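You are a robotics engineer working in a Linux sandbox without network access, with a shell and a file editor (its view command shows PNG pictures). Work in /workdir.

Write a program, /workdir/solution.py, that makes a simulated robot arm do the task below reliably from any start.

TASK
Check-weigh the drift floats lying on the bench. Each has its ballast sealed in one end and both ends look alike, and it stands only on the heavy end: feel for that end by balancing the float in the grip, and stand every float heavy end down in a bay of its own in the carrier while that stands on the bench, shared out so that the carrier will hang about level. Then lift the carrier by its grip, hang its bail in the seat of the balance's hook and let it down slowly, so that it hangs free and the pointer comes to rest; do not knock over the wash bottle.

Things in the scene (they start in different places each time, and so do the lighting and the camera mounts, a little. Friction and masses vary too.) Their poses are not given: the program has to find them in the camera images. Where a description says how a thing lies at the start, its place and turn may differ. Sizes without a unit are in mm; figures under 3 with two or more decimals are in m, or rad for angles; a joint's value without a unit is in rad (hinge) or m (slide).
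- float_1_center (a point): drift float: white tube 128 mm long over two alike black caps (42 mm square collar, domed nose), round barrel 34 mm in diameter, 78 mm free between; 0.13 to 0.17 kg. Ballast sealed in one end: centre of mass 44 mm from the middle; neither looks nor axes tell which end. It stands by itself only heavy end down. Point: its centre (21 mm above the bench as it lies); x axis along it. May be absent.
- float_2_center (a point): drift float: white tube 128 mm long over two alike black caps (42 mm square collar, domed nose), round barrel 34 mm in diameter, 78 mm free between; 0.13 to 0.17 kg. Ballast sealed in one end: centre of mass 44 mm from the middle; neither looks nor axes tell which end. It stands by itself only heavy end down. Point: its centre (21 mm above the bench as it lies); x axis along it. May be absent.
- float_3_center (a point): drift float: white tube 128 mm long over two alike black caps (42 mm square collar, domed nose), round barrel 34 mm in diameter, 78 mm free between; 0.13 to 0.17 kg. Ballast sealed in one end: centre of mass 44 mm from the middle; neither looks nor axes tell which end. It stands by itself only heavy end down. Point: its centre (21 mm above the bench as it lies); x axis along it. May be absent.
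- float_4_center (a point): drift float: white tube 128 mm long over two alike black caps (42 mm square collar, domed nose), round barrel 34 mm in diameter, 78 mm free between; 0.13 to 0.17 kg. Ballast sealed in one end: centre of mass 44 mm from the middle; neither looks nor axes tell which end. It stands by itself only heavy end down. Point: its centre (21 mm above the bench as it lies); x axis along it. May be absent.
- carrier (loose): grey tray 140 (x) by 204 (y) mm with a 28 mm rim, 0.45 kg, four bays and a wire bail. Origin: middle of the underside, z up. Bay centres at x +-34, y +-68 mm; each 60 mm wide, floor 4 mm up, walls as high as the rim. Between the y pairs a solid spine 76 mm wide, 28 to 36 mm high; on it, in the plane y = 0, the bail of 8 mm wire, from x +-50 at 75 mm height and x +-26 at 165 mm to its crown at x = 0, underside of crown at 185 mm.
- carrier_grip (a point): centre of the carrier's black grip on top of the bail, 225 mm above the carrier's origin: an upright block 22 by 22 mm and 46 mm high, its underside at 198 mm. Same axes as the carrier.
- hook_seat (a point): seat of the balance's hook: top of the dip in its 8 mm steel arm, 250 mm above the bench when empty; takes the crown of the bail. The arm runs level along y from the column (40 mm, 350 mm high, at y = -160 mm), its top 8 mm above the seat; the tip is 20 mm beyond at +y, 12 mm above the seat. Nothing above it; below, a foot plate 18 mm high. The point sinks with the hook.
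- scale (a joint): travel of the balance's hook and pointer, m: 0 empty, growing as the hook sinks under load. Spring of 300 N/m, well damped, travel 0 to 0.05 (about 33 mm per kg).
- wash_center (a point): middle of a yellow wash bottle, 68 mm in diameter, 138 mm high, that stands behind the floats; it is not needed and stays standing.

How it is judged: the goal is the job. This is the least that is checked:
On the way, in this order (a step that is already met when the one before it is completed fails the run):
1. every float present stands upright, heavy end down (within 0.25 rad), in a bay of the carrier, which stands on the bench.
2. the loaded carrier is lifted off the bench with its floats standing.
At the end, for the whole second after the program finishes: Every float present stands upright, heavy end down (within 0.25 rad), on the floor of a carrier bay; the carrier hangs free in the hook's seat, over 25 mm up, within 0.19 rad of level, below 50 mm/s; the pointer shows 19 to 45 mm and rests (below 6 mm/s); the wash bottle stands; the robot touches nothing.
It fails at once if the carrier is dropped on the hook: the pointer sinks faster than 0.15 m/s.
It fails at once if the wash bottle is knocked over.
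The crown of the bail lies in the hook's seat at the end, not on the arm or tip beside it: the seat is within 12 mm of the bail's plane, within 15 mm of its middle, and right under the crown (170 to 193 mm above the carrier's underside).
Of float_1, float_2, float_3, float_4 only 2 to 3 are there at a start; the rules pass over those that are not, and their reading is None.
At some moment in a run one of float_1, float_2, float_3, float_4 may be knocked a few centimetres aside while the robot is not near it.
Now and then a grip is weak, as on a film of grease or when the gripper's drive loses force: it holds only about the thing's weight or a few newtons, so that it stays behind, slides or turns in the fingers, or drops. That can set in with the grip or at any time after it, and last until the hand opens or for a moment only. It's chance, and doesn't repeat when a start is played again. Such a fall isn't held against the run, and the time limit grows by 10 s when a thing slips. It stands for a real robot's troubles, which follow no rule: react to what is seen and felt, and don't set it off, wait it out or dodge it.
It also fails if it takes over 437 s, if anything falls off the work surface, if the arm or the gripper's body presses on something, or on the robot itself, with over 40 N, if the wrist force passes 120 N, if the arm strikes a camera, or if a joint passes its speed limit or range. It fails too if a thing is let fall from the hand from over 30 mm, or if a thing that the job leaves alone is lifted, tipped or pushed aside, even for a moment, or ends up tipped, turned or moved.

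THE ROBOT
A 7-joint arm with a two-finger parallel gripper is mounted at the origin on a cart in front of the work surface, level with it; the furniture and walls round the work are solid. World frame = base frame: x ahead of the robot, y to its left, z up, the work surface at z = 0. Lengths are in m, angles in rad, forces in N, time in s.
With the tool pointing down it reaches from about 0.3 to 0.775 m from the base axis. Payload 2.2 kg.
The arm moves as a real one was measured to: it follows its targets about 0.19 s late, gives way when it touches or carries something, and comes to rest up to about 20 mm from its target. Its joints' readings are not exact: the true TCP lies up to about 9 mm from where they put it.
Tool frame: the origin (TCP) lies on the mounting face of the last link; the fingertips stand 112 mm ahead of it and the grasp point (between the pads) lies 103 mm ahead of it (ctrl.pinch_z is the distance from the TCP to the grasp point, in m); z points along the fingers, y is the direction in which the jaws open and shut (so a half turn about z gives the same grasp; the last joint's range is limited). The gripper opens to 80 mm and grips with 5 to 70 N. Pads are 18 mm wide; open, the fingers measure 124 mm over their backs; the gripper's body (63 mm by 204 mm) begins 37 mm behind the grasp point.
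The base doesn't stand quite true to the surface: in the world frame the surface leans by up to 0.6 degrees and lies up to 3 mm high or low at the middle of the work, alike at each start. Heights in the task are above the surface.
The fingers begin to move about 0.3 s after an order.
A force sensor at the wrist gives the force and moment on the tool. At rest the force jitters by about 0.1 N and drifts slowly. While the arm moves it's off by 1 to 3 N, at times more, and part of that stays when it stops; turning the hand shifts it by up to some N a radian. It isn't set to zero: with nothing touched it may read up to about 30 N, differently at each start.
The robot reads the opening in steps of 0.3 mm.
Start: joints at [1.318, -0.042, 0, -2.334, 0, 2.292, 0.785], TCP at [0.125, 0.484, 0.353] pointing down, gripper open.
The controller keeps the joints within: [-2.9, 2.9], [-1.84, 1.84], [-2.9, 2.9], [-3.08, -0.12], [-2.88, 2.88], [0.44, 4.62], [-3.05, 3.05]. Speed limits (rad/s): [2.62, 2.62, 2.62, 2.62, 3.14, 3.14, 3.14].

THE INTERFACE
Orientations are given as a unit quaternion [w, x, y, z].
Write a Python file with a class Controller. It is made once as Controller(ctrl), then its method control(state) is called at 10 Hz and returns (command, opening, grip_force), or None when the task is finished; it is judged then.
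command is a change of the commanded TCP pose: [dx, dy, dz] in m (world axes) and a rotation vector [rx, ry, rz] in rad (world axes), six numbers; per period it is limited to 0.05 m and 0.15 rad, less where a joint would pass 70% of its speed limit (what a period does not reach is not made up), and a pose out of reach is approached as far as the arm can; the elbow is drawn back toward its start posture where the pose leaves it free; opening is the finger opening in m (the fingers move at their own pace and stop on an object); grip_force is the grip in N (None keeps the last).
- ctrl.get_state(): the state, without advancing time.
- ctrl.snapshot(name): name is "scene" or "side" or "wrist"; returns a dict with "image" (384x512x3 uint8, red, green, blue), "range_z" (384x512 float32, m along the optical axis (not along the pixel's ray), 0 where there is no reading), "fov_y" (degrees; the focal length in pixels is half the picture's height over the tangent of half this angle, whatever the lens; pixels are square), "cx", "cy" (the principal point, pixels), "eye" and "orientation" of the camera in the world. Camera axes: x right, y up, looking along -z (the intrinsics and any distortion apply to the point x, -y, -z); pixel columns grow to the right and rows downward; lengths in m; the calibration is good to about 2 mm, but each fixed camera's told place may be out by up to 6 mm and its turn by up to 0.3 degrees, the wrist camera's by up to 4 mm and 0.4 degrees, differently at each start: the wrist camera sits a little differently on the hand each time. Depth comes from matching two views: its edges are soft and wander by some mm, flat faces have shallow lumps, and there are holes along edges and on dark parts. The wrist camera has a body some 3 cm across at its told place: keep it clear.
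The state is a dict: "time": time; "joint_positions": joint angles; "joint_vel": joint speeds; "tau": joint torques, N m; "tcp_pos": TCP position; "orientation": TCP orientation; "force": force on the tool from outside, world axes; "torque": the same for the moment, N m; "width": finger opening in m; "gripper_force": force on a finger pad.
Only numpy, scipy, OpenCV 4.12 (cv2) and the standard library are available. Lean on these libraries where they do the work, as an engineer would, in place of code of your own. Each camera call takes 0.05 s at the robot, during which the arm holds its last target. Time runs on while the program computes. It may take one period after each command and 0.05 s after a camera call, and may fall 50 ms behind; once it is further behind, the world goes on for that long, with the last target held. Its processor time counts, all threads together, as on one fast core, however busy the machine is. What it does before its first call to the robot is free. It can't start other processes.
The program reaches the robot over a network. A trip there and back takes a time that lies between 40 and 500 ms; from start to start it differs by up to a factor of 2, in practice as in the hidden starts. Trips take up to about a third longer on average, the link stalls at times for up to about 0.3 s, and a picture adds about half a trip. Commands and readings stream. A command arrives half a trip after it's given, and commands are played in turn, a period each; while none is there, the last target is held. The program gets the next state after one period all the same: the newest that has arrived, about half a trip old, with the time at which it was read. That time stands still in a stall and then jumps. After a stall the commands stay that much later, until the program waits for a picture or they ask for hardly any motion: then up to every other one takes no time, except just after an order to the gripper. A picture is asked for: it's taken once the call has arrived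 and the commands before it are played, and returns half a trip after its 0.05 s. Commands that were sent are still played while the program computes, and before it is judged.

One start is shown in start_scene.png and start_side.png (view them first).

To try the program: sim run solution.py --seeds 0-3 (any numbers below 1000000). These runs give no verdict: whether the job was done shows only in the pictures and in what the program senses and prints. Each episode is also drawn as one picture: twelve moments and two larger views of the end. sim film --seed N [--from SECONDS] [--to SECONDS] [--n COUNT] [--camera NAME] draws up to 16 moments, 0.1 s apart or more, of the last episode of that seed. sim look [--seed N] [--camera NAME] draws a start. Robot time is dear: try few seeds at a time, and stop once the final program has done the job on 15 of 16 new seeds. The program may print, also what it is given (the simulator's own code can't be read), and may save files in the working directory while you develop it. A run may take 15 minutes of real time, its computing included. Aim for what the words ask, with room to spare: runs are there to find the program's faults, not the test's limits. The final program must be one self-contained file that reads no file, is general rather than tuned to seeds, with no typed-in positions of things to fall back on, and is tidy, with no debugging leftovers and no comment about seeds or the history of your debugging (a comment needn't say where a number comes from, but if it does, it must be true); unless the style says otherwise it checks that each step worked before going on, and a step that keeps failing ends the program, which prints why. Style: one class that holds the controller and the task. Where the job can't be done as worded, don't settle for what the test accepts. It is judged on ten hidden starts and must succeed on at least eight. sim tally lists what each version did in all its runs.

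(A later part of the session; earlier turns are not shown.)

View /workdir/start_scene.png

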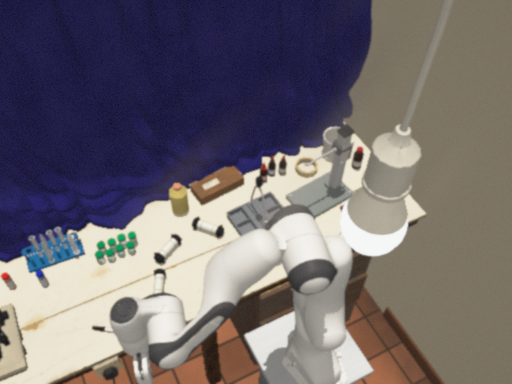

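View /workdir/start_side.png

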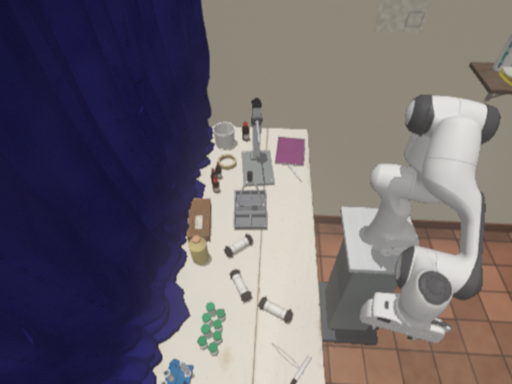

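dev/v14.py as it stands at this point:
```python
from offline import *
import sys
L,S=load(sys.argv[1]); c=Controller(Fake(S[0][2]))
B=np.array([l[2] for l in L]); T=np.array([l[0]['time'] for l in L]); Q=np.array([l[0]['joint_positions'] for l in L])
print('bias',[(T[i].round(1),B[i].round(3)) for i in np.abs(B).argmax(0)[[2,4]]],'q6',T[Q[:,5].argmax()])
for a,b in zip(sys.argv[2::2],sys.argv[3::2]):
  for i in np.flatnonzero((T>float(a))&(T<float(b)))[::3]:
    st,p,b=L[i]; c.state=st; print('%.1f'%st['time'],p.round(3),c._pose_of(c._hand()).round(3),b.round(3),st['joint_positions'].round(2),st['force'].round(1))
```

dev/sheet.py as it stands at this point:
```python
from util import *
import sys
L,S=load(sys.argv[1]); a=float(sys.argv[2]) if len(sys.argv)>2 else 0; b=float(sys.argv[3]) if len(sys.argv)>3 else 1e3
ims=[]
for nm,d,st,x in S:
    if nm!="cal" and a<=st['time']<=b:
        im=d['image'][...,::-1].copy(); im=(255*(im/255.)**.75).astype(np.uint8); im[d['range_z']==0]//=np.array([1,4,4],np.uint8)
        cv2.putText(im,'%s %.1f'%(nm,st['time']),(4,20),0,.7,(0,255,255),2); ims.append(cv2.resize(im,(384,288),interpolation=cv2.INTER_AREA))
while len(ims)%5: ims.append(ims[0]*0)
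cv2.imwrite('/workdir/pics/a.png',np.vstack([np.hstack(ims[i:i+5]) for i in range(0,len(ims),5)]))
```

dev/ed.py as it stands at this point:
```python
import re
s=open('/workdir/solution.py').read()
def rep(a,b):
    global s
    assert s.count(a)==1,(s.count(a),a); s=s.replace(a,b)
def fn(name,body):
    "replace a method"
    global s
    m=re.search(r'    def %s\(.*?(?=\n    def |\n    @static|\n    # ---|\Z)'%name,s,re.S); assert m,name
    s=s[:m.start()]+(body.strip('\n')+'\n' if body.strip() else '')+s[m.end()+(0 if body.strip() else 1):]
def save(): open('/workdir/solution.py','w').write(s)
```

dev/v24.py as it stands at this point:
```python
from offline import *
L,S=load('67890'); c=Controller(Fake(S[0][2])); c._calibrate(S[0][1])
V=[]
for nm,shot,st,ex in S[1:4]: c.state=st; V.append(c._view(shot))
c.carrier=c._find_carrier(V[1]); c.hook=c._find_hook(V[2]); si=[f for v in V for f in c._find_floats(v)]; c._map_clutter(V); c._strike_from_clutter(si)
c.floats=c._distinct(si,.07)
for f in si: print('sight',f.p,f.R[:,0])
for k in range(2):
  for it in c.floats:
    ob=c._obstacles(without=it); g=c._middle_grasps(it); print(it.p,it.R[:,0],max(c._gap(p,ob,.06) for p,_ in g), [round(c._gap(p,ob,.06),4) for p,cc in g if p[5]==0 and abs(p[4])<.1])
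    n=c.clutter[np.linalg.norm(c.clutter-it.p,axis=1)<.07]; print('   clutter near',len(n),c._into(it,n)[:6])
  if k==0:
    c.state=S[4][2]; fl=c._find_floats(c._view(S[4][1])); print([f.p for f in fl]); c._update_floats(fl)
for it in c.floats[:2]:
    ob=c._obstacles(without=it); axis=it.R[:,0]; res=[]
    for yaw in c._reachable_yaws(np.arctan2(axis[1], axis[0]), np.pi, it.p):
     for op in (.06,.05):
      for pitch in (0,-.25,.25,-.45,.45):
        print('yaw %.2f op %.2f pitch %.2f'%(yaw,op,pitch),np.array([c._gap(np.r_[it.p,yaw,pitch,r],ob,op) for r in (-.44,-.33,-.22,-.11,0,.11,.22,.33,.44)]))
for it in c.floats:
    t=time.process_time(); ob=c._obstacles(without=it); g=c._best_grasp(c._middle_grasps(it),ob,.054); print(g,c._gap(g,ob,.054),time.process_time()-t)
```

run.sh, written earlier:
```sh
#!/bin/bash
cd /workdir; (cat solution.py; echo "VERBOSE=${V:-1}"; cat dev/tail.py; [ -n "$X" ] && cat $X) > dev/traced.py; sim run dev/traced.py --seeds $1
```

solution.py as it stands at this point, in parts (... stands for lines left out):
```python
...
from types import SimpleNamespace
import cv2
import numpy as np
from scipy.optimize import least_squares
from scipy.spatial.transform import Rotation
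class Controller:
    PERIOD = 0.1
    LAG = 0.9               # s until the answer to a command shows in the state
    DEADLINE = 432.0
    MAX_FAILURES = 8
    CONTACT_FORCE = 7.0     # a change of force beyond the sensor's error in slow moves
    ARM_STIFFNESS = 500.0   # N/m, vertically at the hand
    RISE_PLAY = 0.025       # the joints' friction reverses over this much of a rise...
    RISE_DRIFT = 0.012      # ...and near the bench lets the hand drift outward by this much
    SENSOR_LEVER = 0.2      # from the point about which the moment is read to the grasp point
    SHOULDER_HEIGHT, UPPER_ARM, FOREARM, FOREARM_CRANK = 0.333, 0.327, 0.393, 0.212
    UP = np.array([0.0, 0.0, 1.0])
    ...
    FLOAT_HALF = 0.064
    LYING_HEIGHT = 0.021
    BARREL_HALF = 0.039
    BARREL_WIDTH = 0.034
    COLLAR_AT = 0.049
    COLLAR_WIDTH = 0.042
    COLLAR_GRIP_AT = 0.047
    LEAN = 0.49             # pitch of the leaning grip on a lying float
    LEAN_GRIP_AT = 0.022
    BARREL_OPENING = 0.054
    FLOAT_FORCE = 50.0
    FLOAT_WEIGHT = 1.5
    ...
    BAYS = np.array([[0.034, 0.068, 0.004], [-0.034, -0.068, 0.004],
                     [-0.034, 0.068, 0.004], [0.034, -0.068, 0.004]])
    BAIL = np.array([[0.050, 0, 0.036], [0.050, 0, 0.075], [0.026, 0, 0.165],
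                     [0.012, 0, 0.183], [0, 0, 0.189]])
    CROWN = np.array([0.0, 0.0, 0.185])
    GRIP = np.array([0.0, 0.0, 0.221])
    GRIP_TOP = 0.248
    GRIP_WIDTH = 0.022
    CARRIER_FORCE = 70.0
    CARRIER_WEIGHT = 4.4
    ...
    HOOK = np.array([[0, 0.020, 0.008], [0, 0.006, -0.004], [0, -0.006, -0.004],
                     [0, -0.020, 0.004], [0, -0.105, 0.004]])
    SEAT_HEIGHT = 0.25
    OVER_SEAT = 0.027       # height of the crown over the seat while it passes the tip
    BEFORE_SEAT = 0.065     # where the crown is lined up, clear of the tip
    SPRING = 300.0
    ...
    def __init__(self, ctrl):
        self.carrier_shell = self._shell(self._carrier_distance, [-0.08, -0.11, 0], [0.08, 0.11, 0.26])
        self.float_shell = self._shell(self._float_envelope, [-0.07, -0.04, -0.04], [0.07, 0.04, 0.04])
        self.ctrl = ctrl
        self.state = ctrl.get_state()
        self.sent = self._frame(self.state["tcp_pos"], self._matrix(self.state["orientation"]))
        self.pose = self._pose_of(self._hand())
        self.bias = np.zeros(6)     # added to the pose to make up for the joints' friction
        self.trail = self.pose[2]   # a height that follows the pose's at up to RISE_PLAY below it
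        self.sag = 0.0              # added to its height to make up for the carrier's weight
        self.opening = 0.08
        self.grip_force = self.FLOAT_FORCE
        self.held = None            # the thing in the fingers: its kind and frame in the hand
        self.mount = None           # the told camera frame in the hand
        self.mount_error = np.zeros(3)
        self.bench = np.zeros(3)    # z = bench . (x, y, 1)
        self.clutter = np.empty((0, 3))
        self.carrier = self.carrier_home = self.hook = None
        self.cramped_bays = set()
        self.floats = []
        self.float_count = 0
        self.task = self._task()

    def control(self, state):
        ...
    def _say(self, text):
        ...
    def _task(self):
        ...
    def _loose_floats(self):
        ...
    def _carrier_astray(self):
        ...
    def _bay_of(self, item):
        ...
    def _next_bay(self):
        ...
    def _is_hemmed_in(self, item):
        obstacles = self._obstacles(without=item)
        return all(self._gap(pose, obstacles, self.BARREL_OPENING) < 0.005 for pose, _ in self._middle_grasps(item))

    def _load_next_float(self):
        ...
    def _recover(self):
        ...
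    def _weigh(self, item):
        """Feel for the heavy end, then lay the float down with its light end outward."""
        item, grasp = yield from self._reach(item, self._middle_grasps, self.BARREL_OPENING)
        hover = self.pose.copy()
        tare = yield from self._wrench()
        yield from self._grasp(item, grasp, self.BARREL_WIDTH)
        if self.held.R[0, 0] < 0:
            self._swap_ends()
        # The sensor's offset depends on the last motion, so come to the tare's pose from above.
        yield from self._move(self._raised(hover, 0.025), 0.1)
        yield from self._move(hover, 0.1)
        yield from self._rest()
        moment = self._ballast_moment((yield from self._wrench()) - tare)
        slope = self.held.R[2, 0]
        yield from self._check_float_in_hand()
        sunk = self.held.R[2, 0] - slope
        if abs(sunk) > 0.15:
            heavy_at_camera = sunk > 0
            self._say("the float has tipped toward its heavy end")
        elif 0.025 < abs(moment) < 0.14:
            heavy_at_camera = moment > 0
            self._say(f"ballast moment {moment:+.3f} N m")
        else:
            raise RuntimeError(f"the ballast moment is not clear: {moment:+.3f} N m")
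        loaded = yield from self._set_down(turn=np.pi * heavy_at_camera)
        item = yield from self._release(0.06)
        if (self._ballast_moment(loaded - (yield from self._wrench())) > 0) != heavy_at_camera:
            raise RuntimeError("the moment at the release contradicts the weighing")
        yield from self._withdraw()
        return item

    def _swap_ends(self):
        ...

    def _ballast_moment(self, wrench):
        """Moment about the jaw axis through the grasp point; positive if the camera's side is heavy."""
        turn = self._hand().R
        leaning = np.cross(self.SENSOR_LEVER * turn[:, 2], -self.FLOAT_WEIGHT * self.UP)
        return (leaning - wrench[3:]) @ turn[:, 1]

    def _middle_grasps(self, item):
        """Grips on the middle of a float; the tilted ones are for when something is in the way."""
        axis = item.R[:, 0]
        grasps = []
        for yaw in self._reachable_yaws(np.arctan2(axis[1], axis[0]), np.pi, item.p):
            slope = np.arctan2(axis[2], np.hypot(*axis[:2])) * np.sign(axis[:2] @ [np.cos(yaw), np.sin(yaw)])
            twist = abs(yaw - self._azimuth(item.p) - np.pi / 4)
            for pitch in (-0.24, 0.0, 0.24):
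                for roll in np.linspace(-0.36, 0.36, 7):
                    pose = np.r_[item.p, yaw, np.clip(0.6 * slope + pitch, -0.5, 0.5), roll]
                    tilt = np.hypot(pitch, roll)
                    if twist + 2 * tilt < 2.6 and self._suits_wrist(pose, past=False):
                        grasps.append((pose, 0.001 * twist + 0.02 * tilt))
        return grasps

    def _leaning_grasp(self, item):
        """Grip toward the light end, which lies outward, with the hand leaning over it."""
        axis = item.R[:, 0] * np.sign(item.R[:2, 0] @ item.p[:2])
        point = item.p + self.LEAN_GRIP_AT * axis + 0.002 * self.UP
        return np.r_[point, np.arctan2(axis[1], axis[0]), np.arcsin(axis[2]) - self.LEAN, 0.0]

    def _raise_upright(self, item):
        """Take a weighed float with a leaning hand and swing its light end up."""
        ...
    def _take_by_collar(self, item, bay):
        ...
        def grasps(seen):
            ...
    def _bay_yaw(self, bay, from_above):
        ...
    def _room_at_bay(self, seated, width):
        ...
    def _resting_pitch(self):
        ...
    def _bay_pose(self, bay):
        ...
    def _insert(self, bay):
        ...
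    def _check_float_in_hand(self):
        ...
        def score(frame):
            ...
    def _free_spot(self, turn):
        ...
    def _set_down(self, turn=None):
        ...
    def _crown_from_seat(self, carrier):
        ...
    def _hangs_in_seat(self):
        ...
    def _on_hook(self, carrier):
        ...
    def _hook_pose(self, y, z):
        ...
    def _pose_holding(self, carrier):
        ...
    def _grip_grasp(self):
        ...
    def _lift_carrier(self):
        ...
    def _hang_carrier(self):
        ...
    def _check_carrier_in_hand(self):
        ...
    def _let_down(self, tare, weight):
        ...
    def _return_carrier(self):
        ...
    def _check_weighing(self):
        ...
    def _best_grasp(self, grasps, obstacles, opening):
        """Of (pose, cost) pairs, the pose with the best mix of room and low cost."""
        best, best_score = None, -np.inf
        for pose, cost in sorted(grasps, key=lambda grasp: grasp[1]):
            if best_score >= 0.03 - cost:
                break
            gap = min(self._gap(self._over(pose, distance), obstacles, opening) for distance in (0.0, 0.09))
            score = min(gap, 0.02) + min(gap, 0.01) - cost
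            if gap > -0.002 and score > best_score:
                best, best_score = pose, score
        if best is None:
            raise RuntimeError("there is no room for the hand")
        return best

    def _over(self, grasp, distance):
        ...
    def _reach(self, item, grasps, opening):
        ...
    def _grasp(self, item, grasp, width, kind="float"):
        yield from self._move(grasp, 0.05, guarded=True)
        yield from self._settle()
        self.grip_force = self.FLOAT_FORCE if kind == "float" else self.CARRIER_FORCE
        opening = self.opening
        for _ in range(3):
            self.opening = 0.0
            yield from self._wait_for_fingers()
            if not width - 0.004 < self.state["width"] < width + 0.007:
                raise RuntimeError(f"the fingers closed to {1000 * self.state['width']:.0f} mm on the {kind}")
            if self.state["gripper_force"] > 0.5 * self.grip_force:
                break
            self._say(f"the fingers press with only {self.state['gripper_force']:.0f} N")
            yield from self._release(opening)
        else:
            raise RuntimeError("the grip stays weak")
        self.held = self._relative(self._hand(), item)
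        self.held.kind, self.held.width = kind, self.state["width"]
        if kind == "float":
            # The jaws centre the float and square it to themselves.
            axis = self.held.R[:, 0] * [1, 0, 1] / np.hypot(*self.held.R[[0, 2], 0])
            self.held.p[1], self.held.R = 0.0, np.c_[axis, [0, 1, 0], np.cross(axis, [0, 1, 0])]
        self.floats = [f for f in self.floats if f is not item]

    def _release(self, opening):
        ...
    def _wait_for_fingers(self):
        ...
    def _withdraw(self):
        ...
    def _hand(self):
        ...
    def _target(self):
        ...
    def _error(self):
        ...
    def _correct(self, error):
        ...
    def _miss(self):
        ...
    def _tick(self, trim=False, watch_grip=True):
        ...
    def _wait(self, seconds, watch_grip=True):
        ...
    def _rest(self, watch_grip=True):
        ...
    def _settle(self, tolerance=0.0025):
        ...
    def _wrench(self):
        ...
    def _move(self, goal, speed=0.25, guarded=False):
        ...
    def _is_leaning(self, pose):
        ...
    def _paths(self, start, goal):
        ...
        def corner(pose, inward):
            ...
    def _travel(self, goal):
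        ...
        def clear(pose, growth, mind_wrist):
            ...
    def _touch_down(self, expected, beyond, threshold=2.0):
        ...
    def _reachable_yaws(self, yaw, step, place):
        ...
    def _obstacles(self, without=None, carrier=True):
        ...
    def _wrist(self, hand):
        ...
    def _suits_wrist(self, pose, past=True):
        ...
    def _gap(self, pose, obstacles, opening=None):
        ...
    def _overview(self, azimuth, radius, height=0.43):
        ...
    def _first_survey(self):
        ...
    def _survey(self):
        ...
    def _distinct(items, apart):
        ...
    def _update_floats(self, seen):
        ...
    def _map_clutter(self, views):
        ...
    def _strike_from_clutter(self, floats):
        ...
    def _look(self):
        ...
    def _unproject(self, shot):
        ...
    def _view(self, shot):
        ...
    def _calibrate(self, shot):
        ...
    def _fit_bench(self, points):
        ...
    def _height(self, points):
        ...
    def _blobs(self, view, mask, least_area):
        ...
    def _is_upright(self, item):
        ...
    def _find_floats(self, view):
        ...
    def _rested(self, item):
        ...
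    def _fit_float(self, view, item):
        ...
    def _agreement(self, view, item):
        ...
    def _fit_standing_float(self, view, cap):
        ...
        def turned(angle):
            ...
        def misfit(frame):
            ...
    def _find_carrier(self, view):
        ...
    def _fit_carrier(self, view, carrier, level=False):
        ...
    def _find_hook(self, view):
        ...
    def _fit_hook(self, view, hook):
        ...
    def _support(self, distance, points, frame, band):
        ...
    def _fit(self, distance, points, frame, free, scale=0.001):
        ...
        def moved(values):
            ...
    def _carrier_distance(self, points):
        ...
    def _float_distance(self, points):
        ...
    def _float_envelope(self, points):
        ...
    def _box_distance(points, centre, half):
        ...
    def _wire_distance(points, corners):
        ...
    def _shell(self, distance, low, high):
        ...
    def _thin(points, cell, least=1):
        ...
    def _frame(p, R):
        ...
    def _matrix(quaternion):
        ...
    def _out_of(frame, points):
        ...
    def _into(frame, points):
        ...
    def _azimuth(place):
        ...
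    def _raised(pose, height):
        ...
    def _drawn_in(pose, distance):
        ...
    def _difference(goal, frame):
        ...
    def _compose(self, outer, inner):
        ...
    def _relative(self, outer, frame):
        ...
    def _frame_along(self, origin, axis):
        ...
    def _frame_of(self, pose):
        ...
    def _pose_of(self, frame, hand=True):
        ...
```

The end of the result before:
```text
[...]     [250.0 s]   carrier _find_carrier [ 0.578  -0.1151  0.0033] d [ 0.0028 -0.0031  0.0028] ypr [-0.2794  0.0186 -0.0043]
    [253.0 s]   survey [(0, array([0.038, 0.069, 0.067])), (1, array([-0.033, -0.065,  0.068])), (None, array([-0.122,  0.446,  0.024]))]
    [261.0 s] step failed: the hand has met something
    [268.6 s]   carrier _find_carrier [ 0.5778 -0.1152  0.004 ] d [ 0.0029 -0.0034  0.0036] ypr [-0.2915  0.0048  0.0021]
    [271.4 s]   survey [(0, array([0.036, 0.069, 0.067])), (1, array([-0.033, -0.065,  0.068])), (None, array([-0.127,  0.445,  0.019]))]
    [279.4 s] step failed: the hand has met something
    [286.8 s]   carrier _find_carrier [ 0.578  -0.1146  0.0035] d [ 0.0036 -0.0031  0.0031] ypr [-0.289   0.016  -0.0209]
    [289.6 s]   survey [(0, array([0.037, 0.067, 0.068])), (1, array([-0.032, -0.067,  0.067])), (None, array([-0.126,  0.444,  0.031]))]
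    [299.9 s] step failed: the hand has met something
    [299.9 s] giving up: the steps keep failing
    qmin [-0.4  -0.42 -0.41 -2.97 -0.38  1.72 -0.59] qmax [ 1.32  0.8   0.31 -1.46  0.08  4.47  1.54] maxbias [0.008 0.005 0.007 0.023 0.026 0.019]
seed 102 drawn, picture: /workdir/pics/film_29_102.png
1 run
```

```bash
cd /workdir/dev && python3 v14.py 67890 159.5 165 | cut -c1-220; python3 v14.py 67890 18 22 | cut -c1-220; python3 sheet.py 67890 150 200; sim film --seed 102 --from 161 --to 164 --n 4 --camera side
```

View /workdir/pics/a.png

```text
bias [(np.float64(219.6), array([-0.003, -0.002,  0.007, -0.007, -0.013,  0.005])), (np.float64(201.6), array([ 0.008,  0.005, -0.004, -0.002, -0.026,  0.006]))] q6 57.6
159.6 [ 0.57   0.345  0.053  2.007 -0.003 -0.36 ] [ 0.568  0.34   0.055  1.992 -0.015 -0.352] [ 0.003 -0.002  0.002 -0.017 -0.018 -0.008] [ 0.54  0.67 -0.02 -1.99 -0.28  3.01 -0.42] [ 8.9 -6.7 -1.4]
159.9 [ 0.57   0.345  0.053  2.007 -0.003 -0.36 ] [ 0.568  0.34   0.055  1.992 -0.016 -0.351] [ 0.004  0.003  0.001 -0.002 -0.02   0.007] [ 0.55  0.67 -0.03 -1.99 -0.26  3.01 -0.43] [ 8.3 -7.2 -1.4]
160.2 [ 0.57   0.345  0.053  2.007 -0.003 -0.36 ] [ 0.568  0.34   0.055  1.992 -0.016 -0.351] [ 0.004  0.003  0.001 -0.002 -0.02   0.007] [ 0.55  0.67 -0.03 -1.99 -0.24  3.01 -0.44] [ 8.3 -7.1 -1.4]
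160.5 [ 0.57   0.345  0.053  2.007 -0.003 -0.36 ] [ 0.57   0.343  0.054  2.004 -0.012 -0.361] [ 0.004  0.003  0.001 -0.002 -0.02   0.007] [ 0.55  0.68 -0.03 -1.99 -0.22  3.03 -0.47] [ 8.6 -6.7 -1.2]
160.8 [ 0.57   0.345  0.053  2.007 -0.003 -0.36 ] [ 0.57   0.343  0.054  2.006 -0.01  -0.361] [ 0.004  0.003  0.001 -0.002 -0.02   0.007] [ 0.56  0.68 -0.03 -1.99 -0.21  3.03 -0.49] [ 8.5 -7.3 -1.1]
161.1 [ 0.57   0.345  0.053  2.007 -0.003 -0.36 ] [ 0.57   0.344  0.054  2.006 -0.007 -0.36 ] [ 0.004  0.003  0.001 -0.002 -0.02   0.007] [ 0.56  0.68 -0.03 -1.99 -0.19  3.03 -0.5 ] [ 8.3 -7.  -1.4]
161.4 [ 0.57   0.345  0.053  2.007 -0.003 -0.36 ] [ 0.57   0.345  0.054  2.007 -0.005 -0.36 ] [ 0.004  0.003  0.001 -0.002 -0.02   0.007] [ 0.56  0.68 -0.03 -1.99 -0.18  3.03 -0.51] [ 8.4 -6.9 -1.2]
161.7 [ 0.57   0.346  0.051  2.007 -0.003 -0.36 ] [ 0.569  0.345  0.054  2.007 -0.003 -0.359] [ 0.004  0.003  0.001 -0.002 -0.02   0.007] [ 0.56  0.68 -0.03 -1.99 -0.17  3.03 -0.52] [ 8.7 -6.9 -1.1]
162.0 [ 0.573  0.347  0.042  2.007 -0.003 -0.36 ] [ 0.569  0.345  0.054  2.007 -0.003 -0.359] [ 0.004  0.003  0.001 -0.002 -0.02   0.007] [ 0.57  0.68 -0.04 -1.99 -0.16  3.03 -0.53] [ 8.5 -7.2 -1.5]
162.3 [ 0.578  0.349  0.029  2.007 -0.003 -0.36 ] [ 0.57   0.345  0.052  2.007 -0.002 -0.358] [ 0.004  0.003  0.001 -0.002 -0.02   0.007] [ 0.57  0.69 -0.04 -1.99 -0.15  3.03 -0.53] [ 8.1 -6.9 -1.4]
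162.6 [ 0.58   0.35   0.022  2.007 -0.003 -0.36 ] [ 0.572  0.346  0.044  2.007 -0.002 -0.357] [ 0.004  0.003  0.001 -0.002 -0.02   0.007] [ 0.57  0.71 -0.04 -1.97 -0.14  3.03 -0.54] [ 8.7 -6.8 -1.2]
162.9 [ 0.58   0.351  0.021  2.007 -0.003 -0.36 ] [ 0.575  0.348  0.032  2.007 -0.001 -0.357] [ 0.004  0.003  0.001 -0.002 -0.02   0.007] [ 0.57  0.75 -0.04 -1.94 -0.13  3.04 -0.55] [ 9.  -6.8 -1.4]
163.2 [ 0.58   0.351  0.021  2.007 -0.003 -0.36 ] [ 0.579  0.349  0.023  2.007 -0.001 -0.357] [ 0.004  0.003  0.001 -0.002 -0.02   0.007] [ 0.57  0.78 -0.04 -1.92 -0.12  3.05 -0.55] [ 4.1 -9.1  5.6]
163.5 [ 0.58   0.351  0.021  2.007 -0.003 -0.36 ] [ 0.579  0.35   0.023  2.008 -0.001 -0.357] [ 0.004  0.003  0.001 -0.002 -0.02   0.007] [ 0.58  0.78 -0.04 -1.92 -0.11  3.05 -0.56] [ 4.  -9.4  3.7]
163.8 [ 0.58   0.351  0.036  2.007 -0.003 -0.36 ] [ 0.579  0.35   0.023  2.008 -0.001 -0.357] [ 0.004  0.003  0.001 -0.002 -0.02   0.007] [ 0.58  0.78 -0.04 -1.92 -0.11  3.05 -0.56] [ 5.2 -8.9  2.9]
164.1 [ 0.58   0.351  0.036  2.007 -0.003 -0.36 ] [ 0.579  0.35   0.023  2.008 -0.001 -0.357] [ 0.004  0.003  0.001 -0.002 -0.02   0.007] [ 0.58  0.78 -0.05 -1.92 -0.1   3.05 -0.57] [ 5.2 -8.5  1.7]
164.4 [ 0.58   0.351  0.036  2.007 -0.003 -0.36 ] [ 0.581  0.351  0.029  2.008 -0.001 -0.366] [ 0.004  0.003  0.001 -0.002 -0.02   0.007] [ 0.58  0.77 -0.05 -1.92 -0.1   3.05 -0.57] [ 8.4 -6.8 -1.2]
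164.7 [ 0.58   0.351  0.036  2.007 -0.003 -0.36 ] [ 0.581  0.351  0.03   2.008 -0.001 -0.368] [ 0.004  0.003  0.001 -0.002 -0.02   0.007] [ 0.59  0.77 -0.05 -1.92 -0.1   3.05 -0.57] [ 8.5 -6.8 -1.4]
165.0 [ 0.58   0.351  0.036  2.007 -0.003 -0.36 ] [ 0.581  0.351  0.03   2.008 -0.001 -0.368] [ 0.004  0.003  0.001 -0.002 -0.02   0.007] [ 0.59  0.77 -0.05 -1.92 -0.09  3.05 -0.58] [ 8.6 -7.  -1.4]
bias [(np.float64(219.6), array([-0.003, -0.002,  0.007, -0.007, -0.013,  0.005])), (np.float64(201.6), array([ 0.008,  0.005, -0.004, -0.002, -0.026,  0.006]))] q6 57.6
18.1 [ 0.624  0.093  0.022 -0.515  0.25   0.24 ] [ 0.62   0.087  0.043 -0.516  0.246  0.244] [ 0.003  0.002  0.001  0.012 -0.01   0.007] [ 0.02  0.64  0.11 -2.13 -0.03  3.1   1.4 ] [ 8.6 -7.2 -1.2]
18.4 [ 0.624  0.093  0.022 -0.515  0.25   0.24 ] [ 0.621  0.091  0.03  -0.515  0.243  0.247] [ 0.003  0.002  0.001  0.012 -0.01   0.007] [ 0.03  0.67  0.11 -2.11 -0.03  3.12  1.4 ] [ 9.  -7.  -0.9]
18.7 [ 0.624  0.093  0.022 -0.515  0.25   0.24 ] [ 0.622  0.093  0.024 -0.516  0.241  0.249] [ 0.003  0.002  0.001  0.012 -0.01   0.007] [ 0.03  0.69  0.11 -2.1  -0.03  3.13  1.4 ] [ 9.2 -6.6 -1.3]
19.0 [ 0.624  0.093  0.022 -0.515  0.25   0.24 ] [ 0.623  0.093  0.024 -0.516  0.242  0.25 ] [ 0.003  0.002  0.001  0.012 -0.01   0.007] [ 0.03  0.7   0.11 -2.09 -0.02  3.13  1.39] [ 9.3 -6.5 -1.5]
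19.3 [ 0.624  0.093  0.022 -0.515  0.25   0.24 ] [ 0.623  0.093  0.024 -0.516  0.242  0.25 ] [ 0.003  0.002  0.001  0.012 -0.01   0.007] [ 0.03  0.7   0.11 -2.09 -0.02  3.13  1.39] [ 9.3 -6.6 -1.1]
19.6 [ 0.624  0.093  0.022 -0.515  0.25   0.24 ] [ 0.623  0.093  0.024 -0.516  0.242  0.25 ] [ 0.003  0.002  0.001  0.012 -0.01   0.007] [ 0.03  0.7   0.11 -2.09 -0.02  3.13  1.39] [ 9.4 -6.7 -0.9]
19.9 [ 0.624  0.093  0.022 -0.515  0.25   0.24 ] [ 0.623  0.093  0.024 -0.516  0.242  0.25 ] [ 0.003  0.002  0.001  0.012 -0.01   0.007] [ 0.03  0.7   0.11 -2.09 -0.02  3.13  1.39] [ 9.5 -6.7 -1.3]
20.2 [ 0.624  0.093  0.022 -0.515  0.25   0.24 ] [ 0.623  0.093  0.024 -0.516  0.242  0.25 ] [ 0.003  0.002  0.001  0.012 -0.01   0.007] [ 0.03  0.7   0.11 -2.09 -0.02  3.13  1.39] [ 9.4 -6.8 -1.3]
20.4 [ 0.624  0.092  0.027 -0.515  0.25   0.24 ] [ 0.623  0.093  0.024 -0.516  0.242  0.25 ] [ 0.003  0.002  0.001  0.012 -0.01   0.007] [ 0.03  0.7   0.11 -2.09 -0.02  3.13  1.39] [ 9.1 -6.7 -0.8]
20.8 [ 0.623  0.09   0.046 -0.515  0.25   0.24 ] [ 0.623  0.093  0.024 -0.516  0.242  0.25 ] [ 0.003  0.002  0.001  0.012 -0.01   0.007] [ 0.03  0.7   0.11 -2.09 -0.02  3.13  1.39] [ 9.1 -6.7 -0.7]
21.1 [ 0.621  0.087  0.071 -0.515  0.25   0.24 ] [ 0.623  0.093  0.024 -0.516  0.242  0.251] [ 0.003  0.002  0.001  0.012 -0.01   0.007] [ 0.03  0.7   0.11 -2.09 -0.01  3.13  1.39] [ 9.2 -6.6 -1.7]
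21.4 [ 0.62   0.086  0.08  -0.515  0.25   0.24 ] [ 0.624  0.092  0.034 -0.517  0.252  0.256] [ 0.003  0.002  0.001  0.012 -0.01   0.007] [ 0.03  0.67  0.11 -2.1  -0.01  3.13  1.38] [ 9.4 -5.9 -3.3]
21.7 [ 0.62   0.086  0.073 -0.515  0.25   0.24 ] [ 0.625  0.089  0.06  -0.521  0.272  0.265] [ 0.003  0.002  0.001  0.012 -0.01   0.007] [ 0.03  0.61  0.11 -2.14 -0.01  3.12  1.38] [ 9.8 -6.5 -2.5]
22.0 [ 0.62   0.086  0.059 -0.515  0.25   0.24 ] [ 0.623  0.087  0.073 -0.522  0.274  0.263] [ 0.003  0.002  0.001  0.012 -0.01   0.007] [ 0.02  0.57  0.11 -2.16 -0.    3.1   1.38] [ 9.6 -6.3 -2.1]
picture: /workdir/dev/pics/part_2_102.png
```

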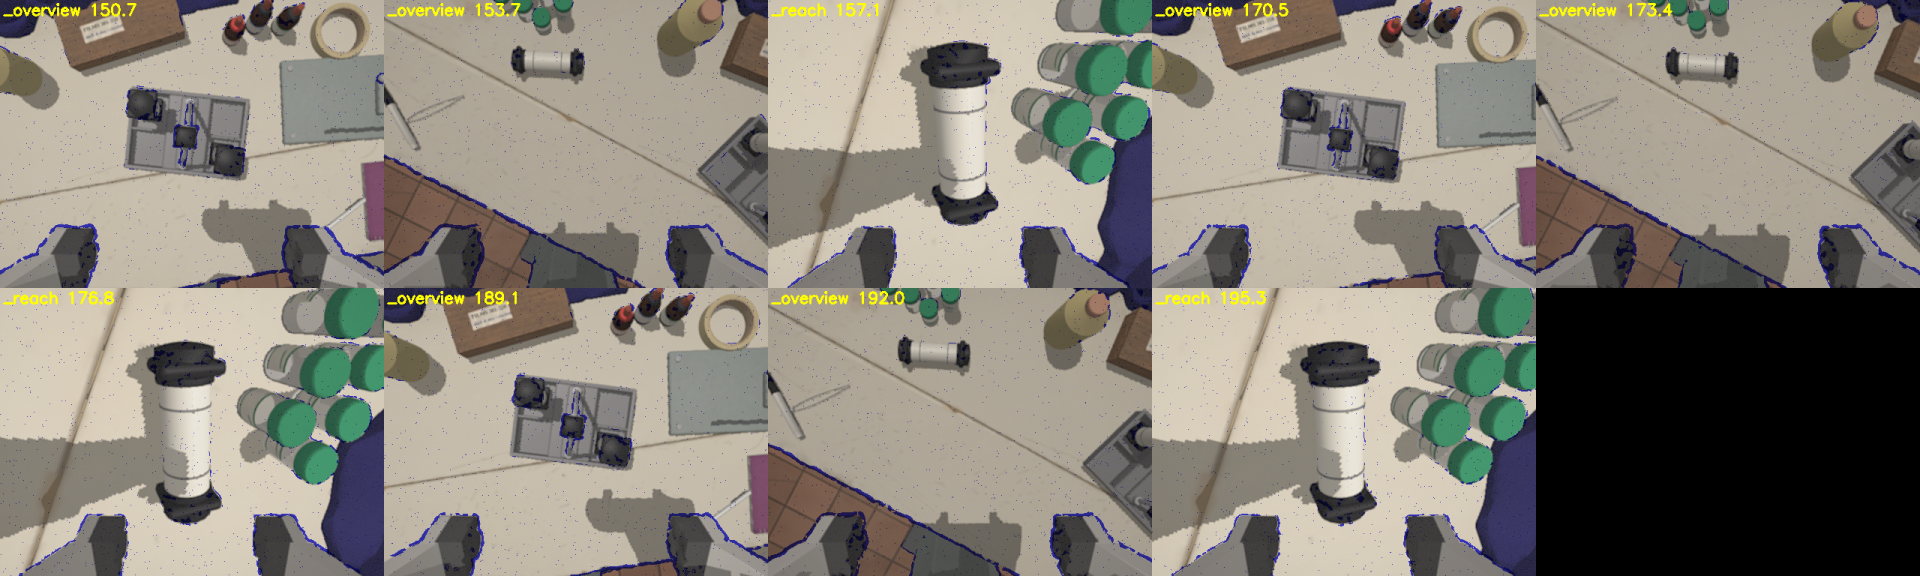

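```bash
cd /workdir/dev && cat > e40.py <<'E'
from ed import *
fn('_middle_grasps','''
    def _middle_grasps(self, item):
        """Grips on the middle of a float; the tilted ones are for when something is in the way."""
        axis = item.R[:, 0]
        grasps = []
        for yaw in self._reachable_yaws(np.arctan2(axis[1], axis[0]), np.pi, item.p):
            slope = np.arctan2(axis[2], np.hypot(*axis[:2])) * np.sign(axis[:2] @ [np.cos(yaw), np.sin(yaw)])
            twist = abs(yaw - self._azimuth(item.p) - np.pi / 4)
            for pitch in (-0.24, 0.0, 0.24):
                for roll in np.linspace(-0.24, 0.24, 5):
                    # A rolled hand grips a little higher, to keep its lower finger off the bench.
                    point = item.p + 0.01 * abs(roll) * self.UP
                    pose = np.r_[point, yaw, np.clip(0.6 * slope + pitch, -0.5, 0.5), roll]
                    tilt = np.hypot(pitch, roll)
                    if twist + 2 * tilt < 2.6 and self._suits_wrist(pose, past=False):
                        grasps.append((pose, 0.001 * twist + 0.02 * tilt))
        return grasps
''')
rep('''            score = min(gap, 0.02) + min(gap, 0.01) - cost
''','''            blocked = sum(np.abs((pose - other) * [5, 5, 5, 1, 1, 1]).max() < 0.1 for other in self.blocked_grasps)
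            score = min(gap, 0.02) + min(gap, 0.01) - cost - 0.01 * blocked
''')
rep('''        yield from self._move(grasp, 0.05, guarded=True)
        yield from self._settle()
        self.grip_force''','''        try:
            yield from self._move(grasp, 0.05, guarded=True)
            yield from self._settle()
        except RuntimeError:
            self.blocked_grasps.append(grasp)
            raise
        self.grip_force''')
rep('''        self.cramped_bays = set()
''','''        self.cramped_bays = set()
        self.blocked_grasps = []
''')
save()
E
python3 e40.py; python3 v24.py | tail -3; rm -f ../data/r_67890*; V=0 ./run.sh 102 & sleep 3; cd /workdir; sim run solution.py --seeds 104-106; wait
```

```text
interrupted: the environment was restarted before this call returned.
```

Call bash:
```json
{"restart": true}
```

```bash
cd /workdir && nproc && md5sum solution.py dev/sol_bak1.py dev/keep.py; grep -c blocked_grasps solution.py; grep -n "np.linspace(-0.24" solution.py; python3 -m py_compile solution.py && echo compiles; pgrep -af "sim run" | head -3; timeout 30 sim tally | tail -40
```

```text
4
a19cfcf26e9c14b24a01135af3dae4d1  solution.py
4a84c73a2c94d61effed53f399a1bdbc  dev/sol_bak1.py
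8c035fdcd2a7d2b867481043fbffcc30  dev/keep.py
3
257:                for roll in np.linspace(-0.24, 0.24, 5):
compiles
versions 1-6: 15 runs
version 7, dev/traced.py: 1 runs, on seeds 3; peak wrist force 34 N, highest fall 152 mm
version 8, dev/traced.py: 1 runs, on seeds 2; peak wrist force 8 N, highest fall 25 mm
version 9, dev/traced.py: 1 runs, on seeds 4; peak wrist force 32 N, highest fall 2 mm
version 10, dev/traced.py: 1 runs, on seeds 0; peak wrist force 8 N, highest fall 61 mm
version 11, dev/traced.py: 2 runs, on seeds 2,6; peak wrist force 9 N, highest fall 28 mm
version 12, dev/traced.py: 1 runs, on seeds 6; peak wrist force 10 N, highest fall 0 mm
version 13, solution.py: 4 runs, on seeds 100-103; peak wrist force 8 N, highest fall 0 mm
version 14, dev/traced.py: 1 runs, on seeds 102; peak wrist force 2 N, highest fall 0 mm
version 15, dev/traced.py: 1 runs, on seeds 100; peak wrist force 4 N, highest fall 0 mm
version 16, dev/traced.py: 1 runs, on seeds 102; peak wrist force 12 N, highest fall 1 mm
version 17, dev/traced.py: 1 runs, on seeds 102; peak wrist force 9 N, highest fall 1 mm
version 18, solution.py as it stands: 3 runs, on seeds 104-106; peak wrist force 9 N, highest fall 1 mm
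```

```bash
cd /workdir && (nohup sh -c 'date; timeout 330 sim run solution.py --seeds 107-110; date' > dev/b1.log 2>&1 &); for f in $(grep -l "seed 10[456]:" /tmp/bash_jobs.*/*/stdout 2>/dev/null); do echo $f; cut -c1-150 $f; done; ls -lt pics | head -6; sleep 150; cat dev/b1.log
```

```text
total 29888
-rw-r--r-- 1 agent agent 1371550 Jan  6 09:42 a.png
-rw-r--r-- 1 agent agent  655972 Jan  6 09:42 film_29_102.png
-rw-r--r-- 1 agent agent  643852 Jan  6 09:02 film_28_100.png
-rw-r--r-- 1 agent agent  636879 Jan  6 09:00 film_27_102.png
-rw-r--r-- 1 agent agent  774218 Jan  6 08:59 film_26_103.png
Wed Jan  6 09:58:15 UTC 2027
```

```bash
cd /workdir && pkill -9 -x timeout; pgrep -af "sim" | cut -c1-120 | head -5; timeout 40 sim film --seed 104 --n 4 --from 150 2>&1 | tail -3; for i in $(seq 36); do grep -q "run$" dev/b1.log && break; sleep 5; done; cat dev/b1.log
```

```text
picture: /workdir/pics/part_6_104.png
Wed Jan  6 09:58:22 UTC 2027
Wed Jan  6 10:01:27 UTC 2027
```

```bash
cd /workdir && ps -eo pid,etime,pcpu,args --sort=-pcpu | cut -c1-130 | head -8; cat dev/b1.log; sim tally | tail -2; (nohup sh -c 'date; sim run solution.py --seeds 111-113; date' > dev/b2.log 2>&1 &) ; ls -lt pics | head -4
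```

View /workdir/pics/part_6_104.png

```text
  PID     ELAPSED %CPU COMMAND
   59    03:43:12  0.1 [khugepaged]
   57    03:43:12  0.0 [kcompactd0]
   15    03:43:12  0.0 [rcu_preempt]
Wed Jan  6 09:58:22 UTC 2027
version 17, dev/traced.py: 1 runs, on seeds 102; peak wrist force 9 N, highest fall 1 mm
version 18, solution.py as it stands: 7 runs, on seeds 104-110; peak wrist force 9 N, highest fall 1 mm
total 30456
-rw-r--r-- 1 agent agent  581401 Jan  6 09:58 part_6_104.png
-rw-r--r-- 1 agent agent 1371550 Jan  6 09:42 a.png
-rw-r--r-- 1 agent agent  655972 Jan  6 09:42 film_29_102.png
```

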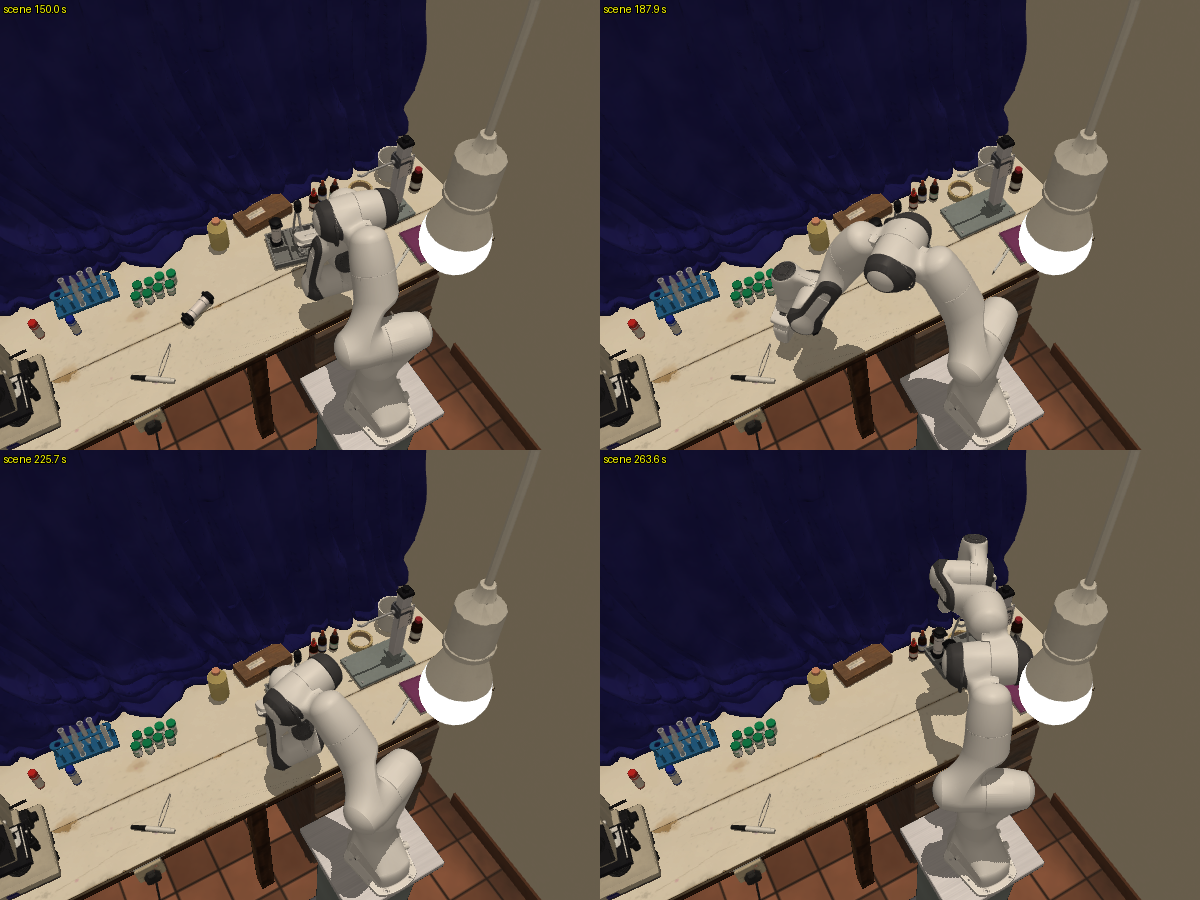

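```bash
cd /workdir && for s in 102 104 105 106 107 108 109 110; do sim film --seed $s --n 2 --from 1 --camera side 2>&1 | tail -1; done | tee dev/ends.txt; python3 - <<'E'
import cv2,numpy as np,re
ims=[]
for l in open('/workdir/dev/ends.txt'):
    m=re.search(r'(/\S+_(\d+)\.png)',l)
    if m:
        im=cv2.imread(m[1]); im=im[:,im.shape[1]//2:]; im=cv2.resize(im,(500,375)); cv2.putText(im,m[2],(400,30),0,1,(0,255,255),2); ims.append(im)
while len(ims)%4: ims.append(ims[0]*0)
cv2.imwrite('/workdir/pics/a.png',np.vstack([np.hstack(ims[i:i+4]) for i in range(0,len(ims),4)]))
E
```

View /workdir/pics/a.png

```text
picture: /workdir/pics/part_7_102.png
picture: /workdir/pics/part_8_104.png
picture: /workdir/pics/part_9_105.png
picture: /workdir/pics/part_10_106.png
picture: /workdir/pics/part_11_107.png
picture: /workdir/pics/part_12_108.png
picture: /workdir/pics/part_13_109.png
picture: /workdir/pics/part_14_110.png
```

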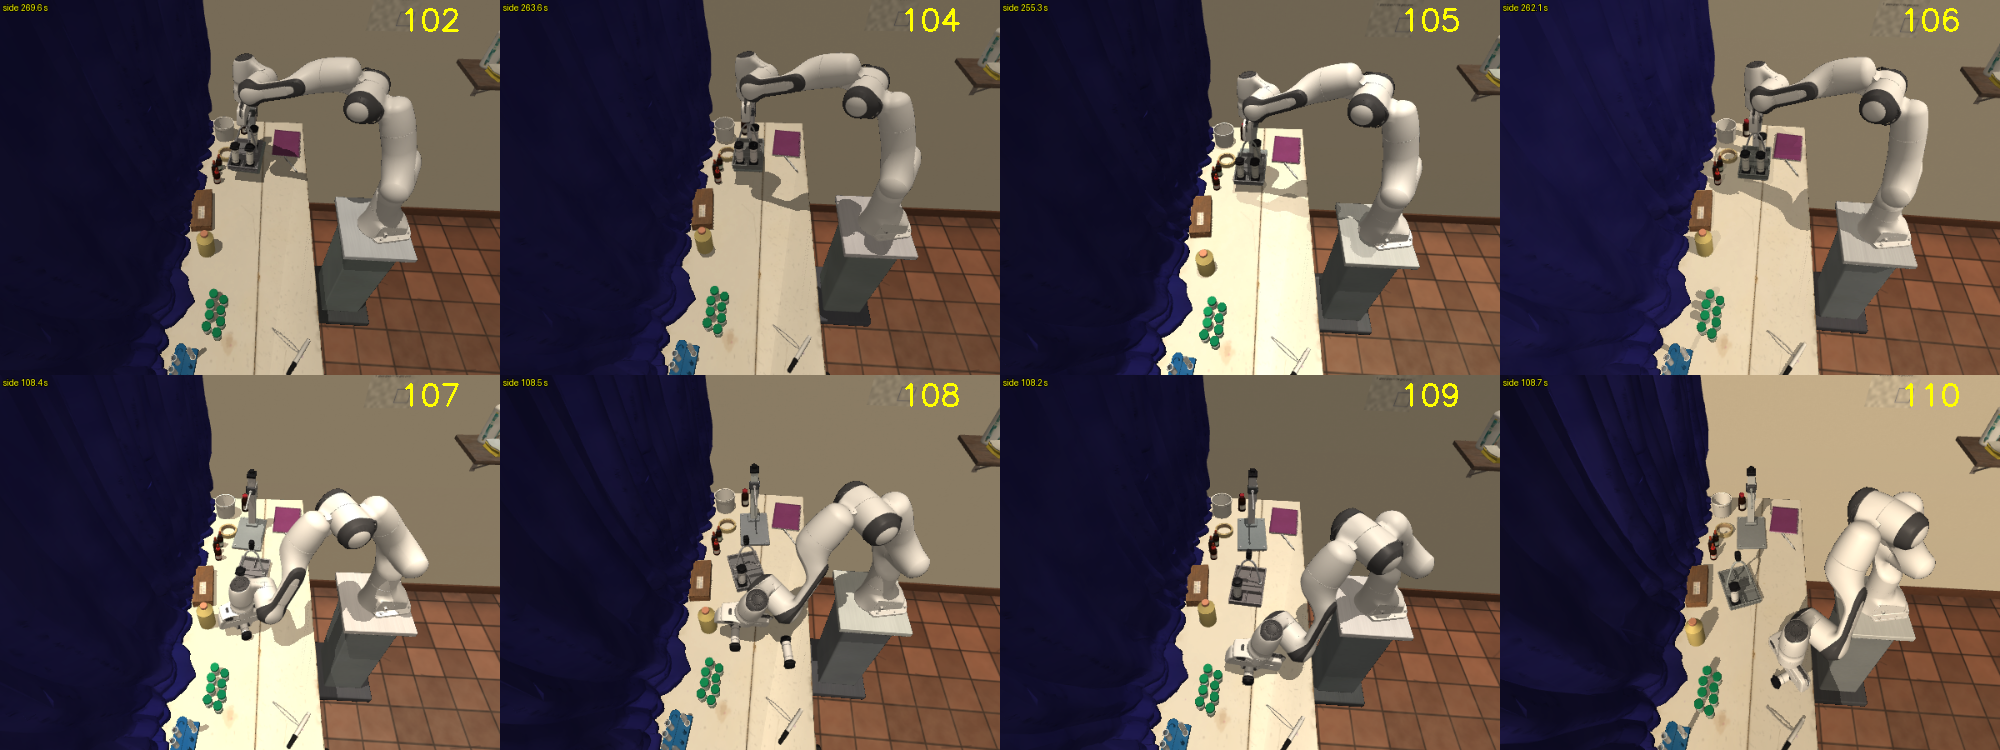

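```bash
cd /workdir && grep -n -i -E "seed|debug|todo|pickle|open\(|print\(" solution.py; awk 'length>120' solution.py | wc -l; for n in $(grep -oP '^    [A-Z_]+(?= =)' solution.py) $(grep -oP '(?<=def )_[a-z][a-z_]+' solution.py); do grep -q "\.$n\b" solution.py || echo unused $n; done; end=$(date -d "10:09:45" +%s); while [ $(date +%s) -lt $end ] && ! grep -q " run$" dev/b2.log; do sleep 3; done; cat dev/b2.log; md5sum solution.py
```

```text
112:        print(f"[{self.state['time']:5.1f} s] {text}")
0
a19cfcf26e9c14b24a01135af3dae4d1  solution.py
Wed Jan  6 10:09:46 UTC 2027
```

```bash
cd /workdir && end=$(date -d "10:11:30" +%s); while [ $(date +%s) -lt $end ] && ! grep -q "seed 113" dev/b2.log; do sleep 2; done; cat dev/b2.log; sim tally | tail -1
```

```text
seed 111: ran (236.7 s, 1.99 s of it while the program computed)
  peaks (forces smoothed over 0.04 s; joint_speed as a share of its limit): {'wrist_N': 4.06, 'joint_speed': 0.57}
  printed:
    [  8.7 s] found 3 floats, the carrier and the hook
    [ 27.3 s] ballast moment +0.064 N m
    [ 91.9 s] float set into bay 1
    [114.7 s] ballast moment -0.054 N m
    [156.6 s] float set into bay 2
    [161.7 s] step failed: there is no room for the hand
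    [170.6 s] step failed: there is no room for the hand
    [182.6 s] step failed: the float is no longer where it was
    [192.4 s] step failed: there is no room for the hand
    [204.4 s] step failed: the float is no longer where it was
    [214.3 s] step failed: there is no room for the hand
    [223.2 s] step failed: there is no room for the hand
    [235.1 s] step failed: the float is no longer where it was
    [235.1 s] giving up: the steps keep failing
version 18, solution.py as it stands: 8 runs, on seeds 104-111; peak wrist force 9 N, highest fall 1 mm
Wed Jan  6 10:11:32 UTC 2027
```

```bash
cd /workdir && mkdir -p dev/v13 && cp dev/sol_bak1.py dev/v13/solution.py && sed 's#/workdir/solution.py#/workdir/dev/v13/solution.py#g' dev/ed.py > dev/v13/ed.py && cp dev/e30.py dev/e31.py dev/v13/ && (cd dev/v13 && python3 e30.py && python3 e31.py; md5sum solution.py); for i in $(seq 10); do grep -q "seed 113" dev/b2.log && break; sleep 2; done; sed -n '18,$p' dev/b2.log | cut -c1-110
```

```text
2d42ebc5c7760009c952c413ee012663  solution.py
    [235.1 s] giving up: the steps keep failing
```

```bash
cd /workdir && cp solution.py dev/later_version.py && cp dev/v13/solution.py solution.py && python3 -m py_compile solution.py && md5sum solution.py; grep -c -i -E "seed|debug|pickle" solution.py; sed -n '19,$p' dev/b2.log | grep -E "^seed|done|giving|failed" | cut -c1-110
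```

```text
2d42ebc5c7760009c952c413ee012663  solution.py
0
```

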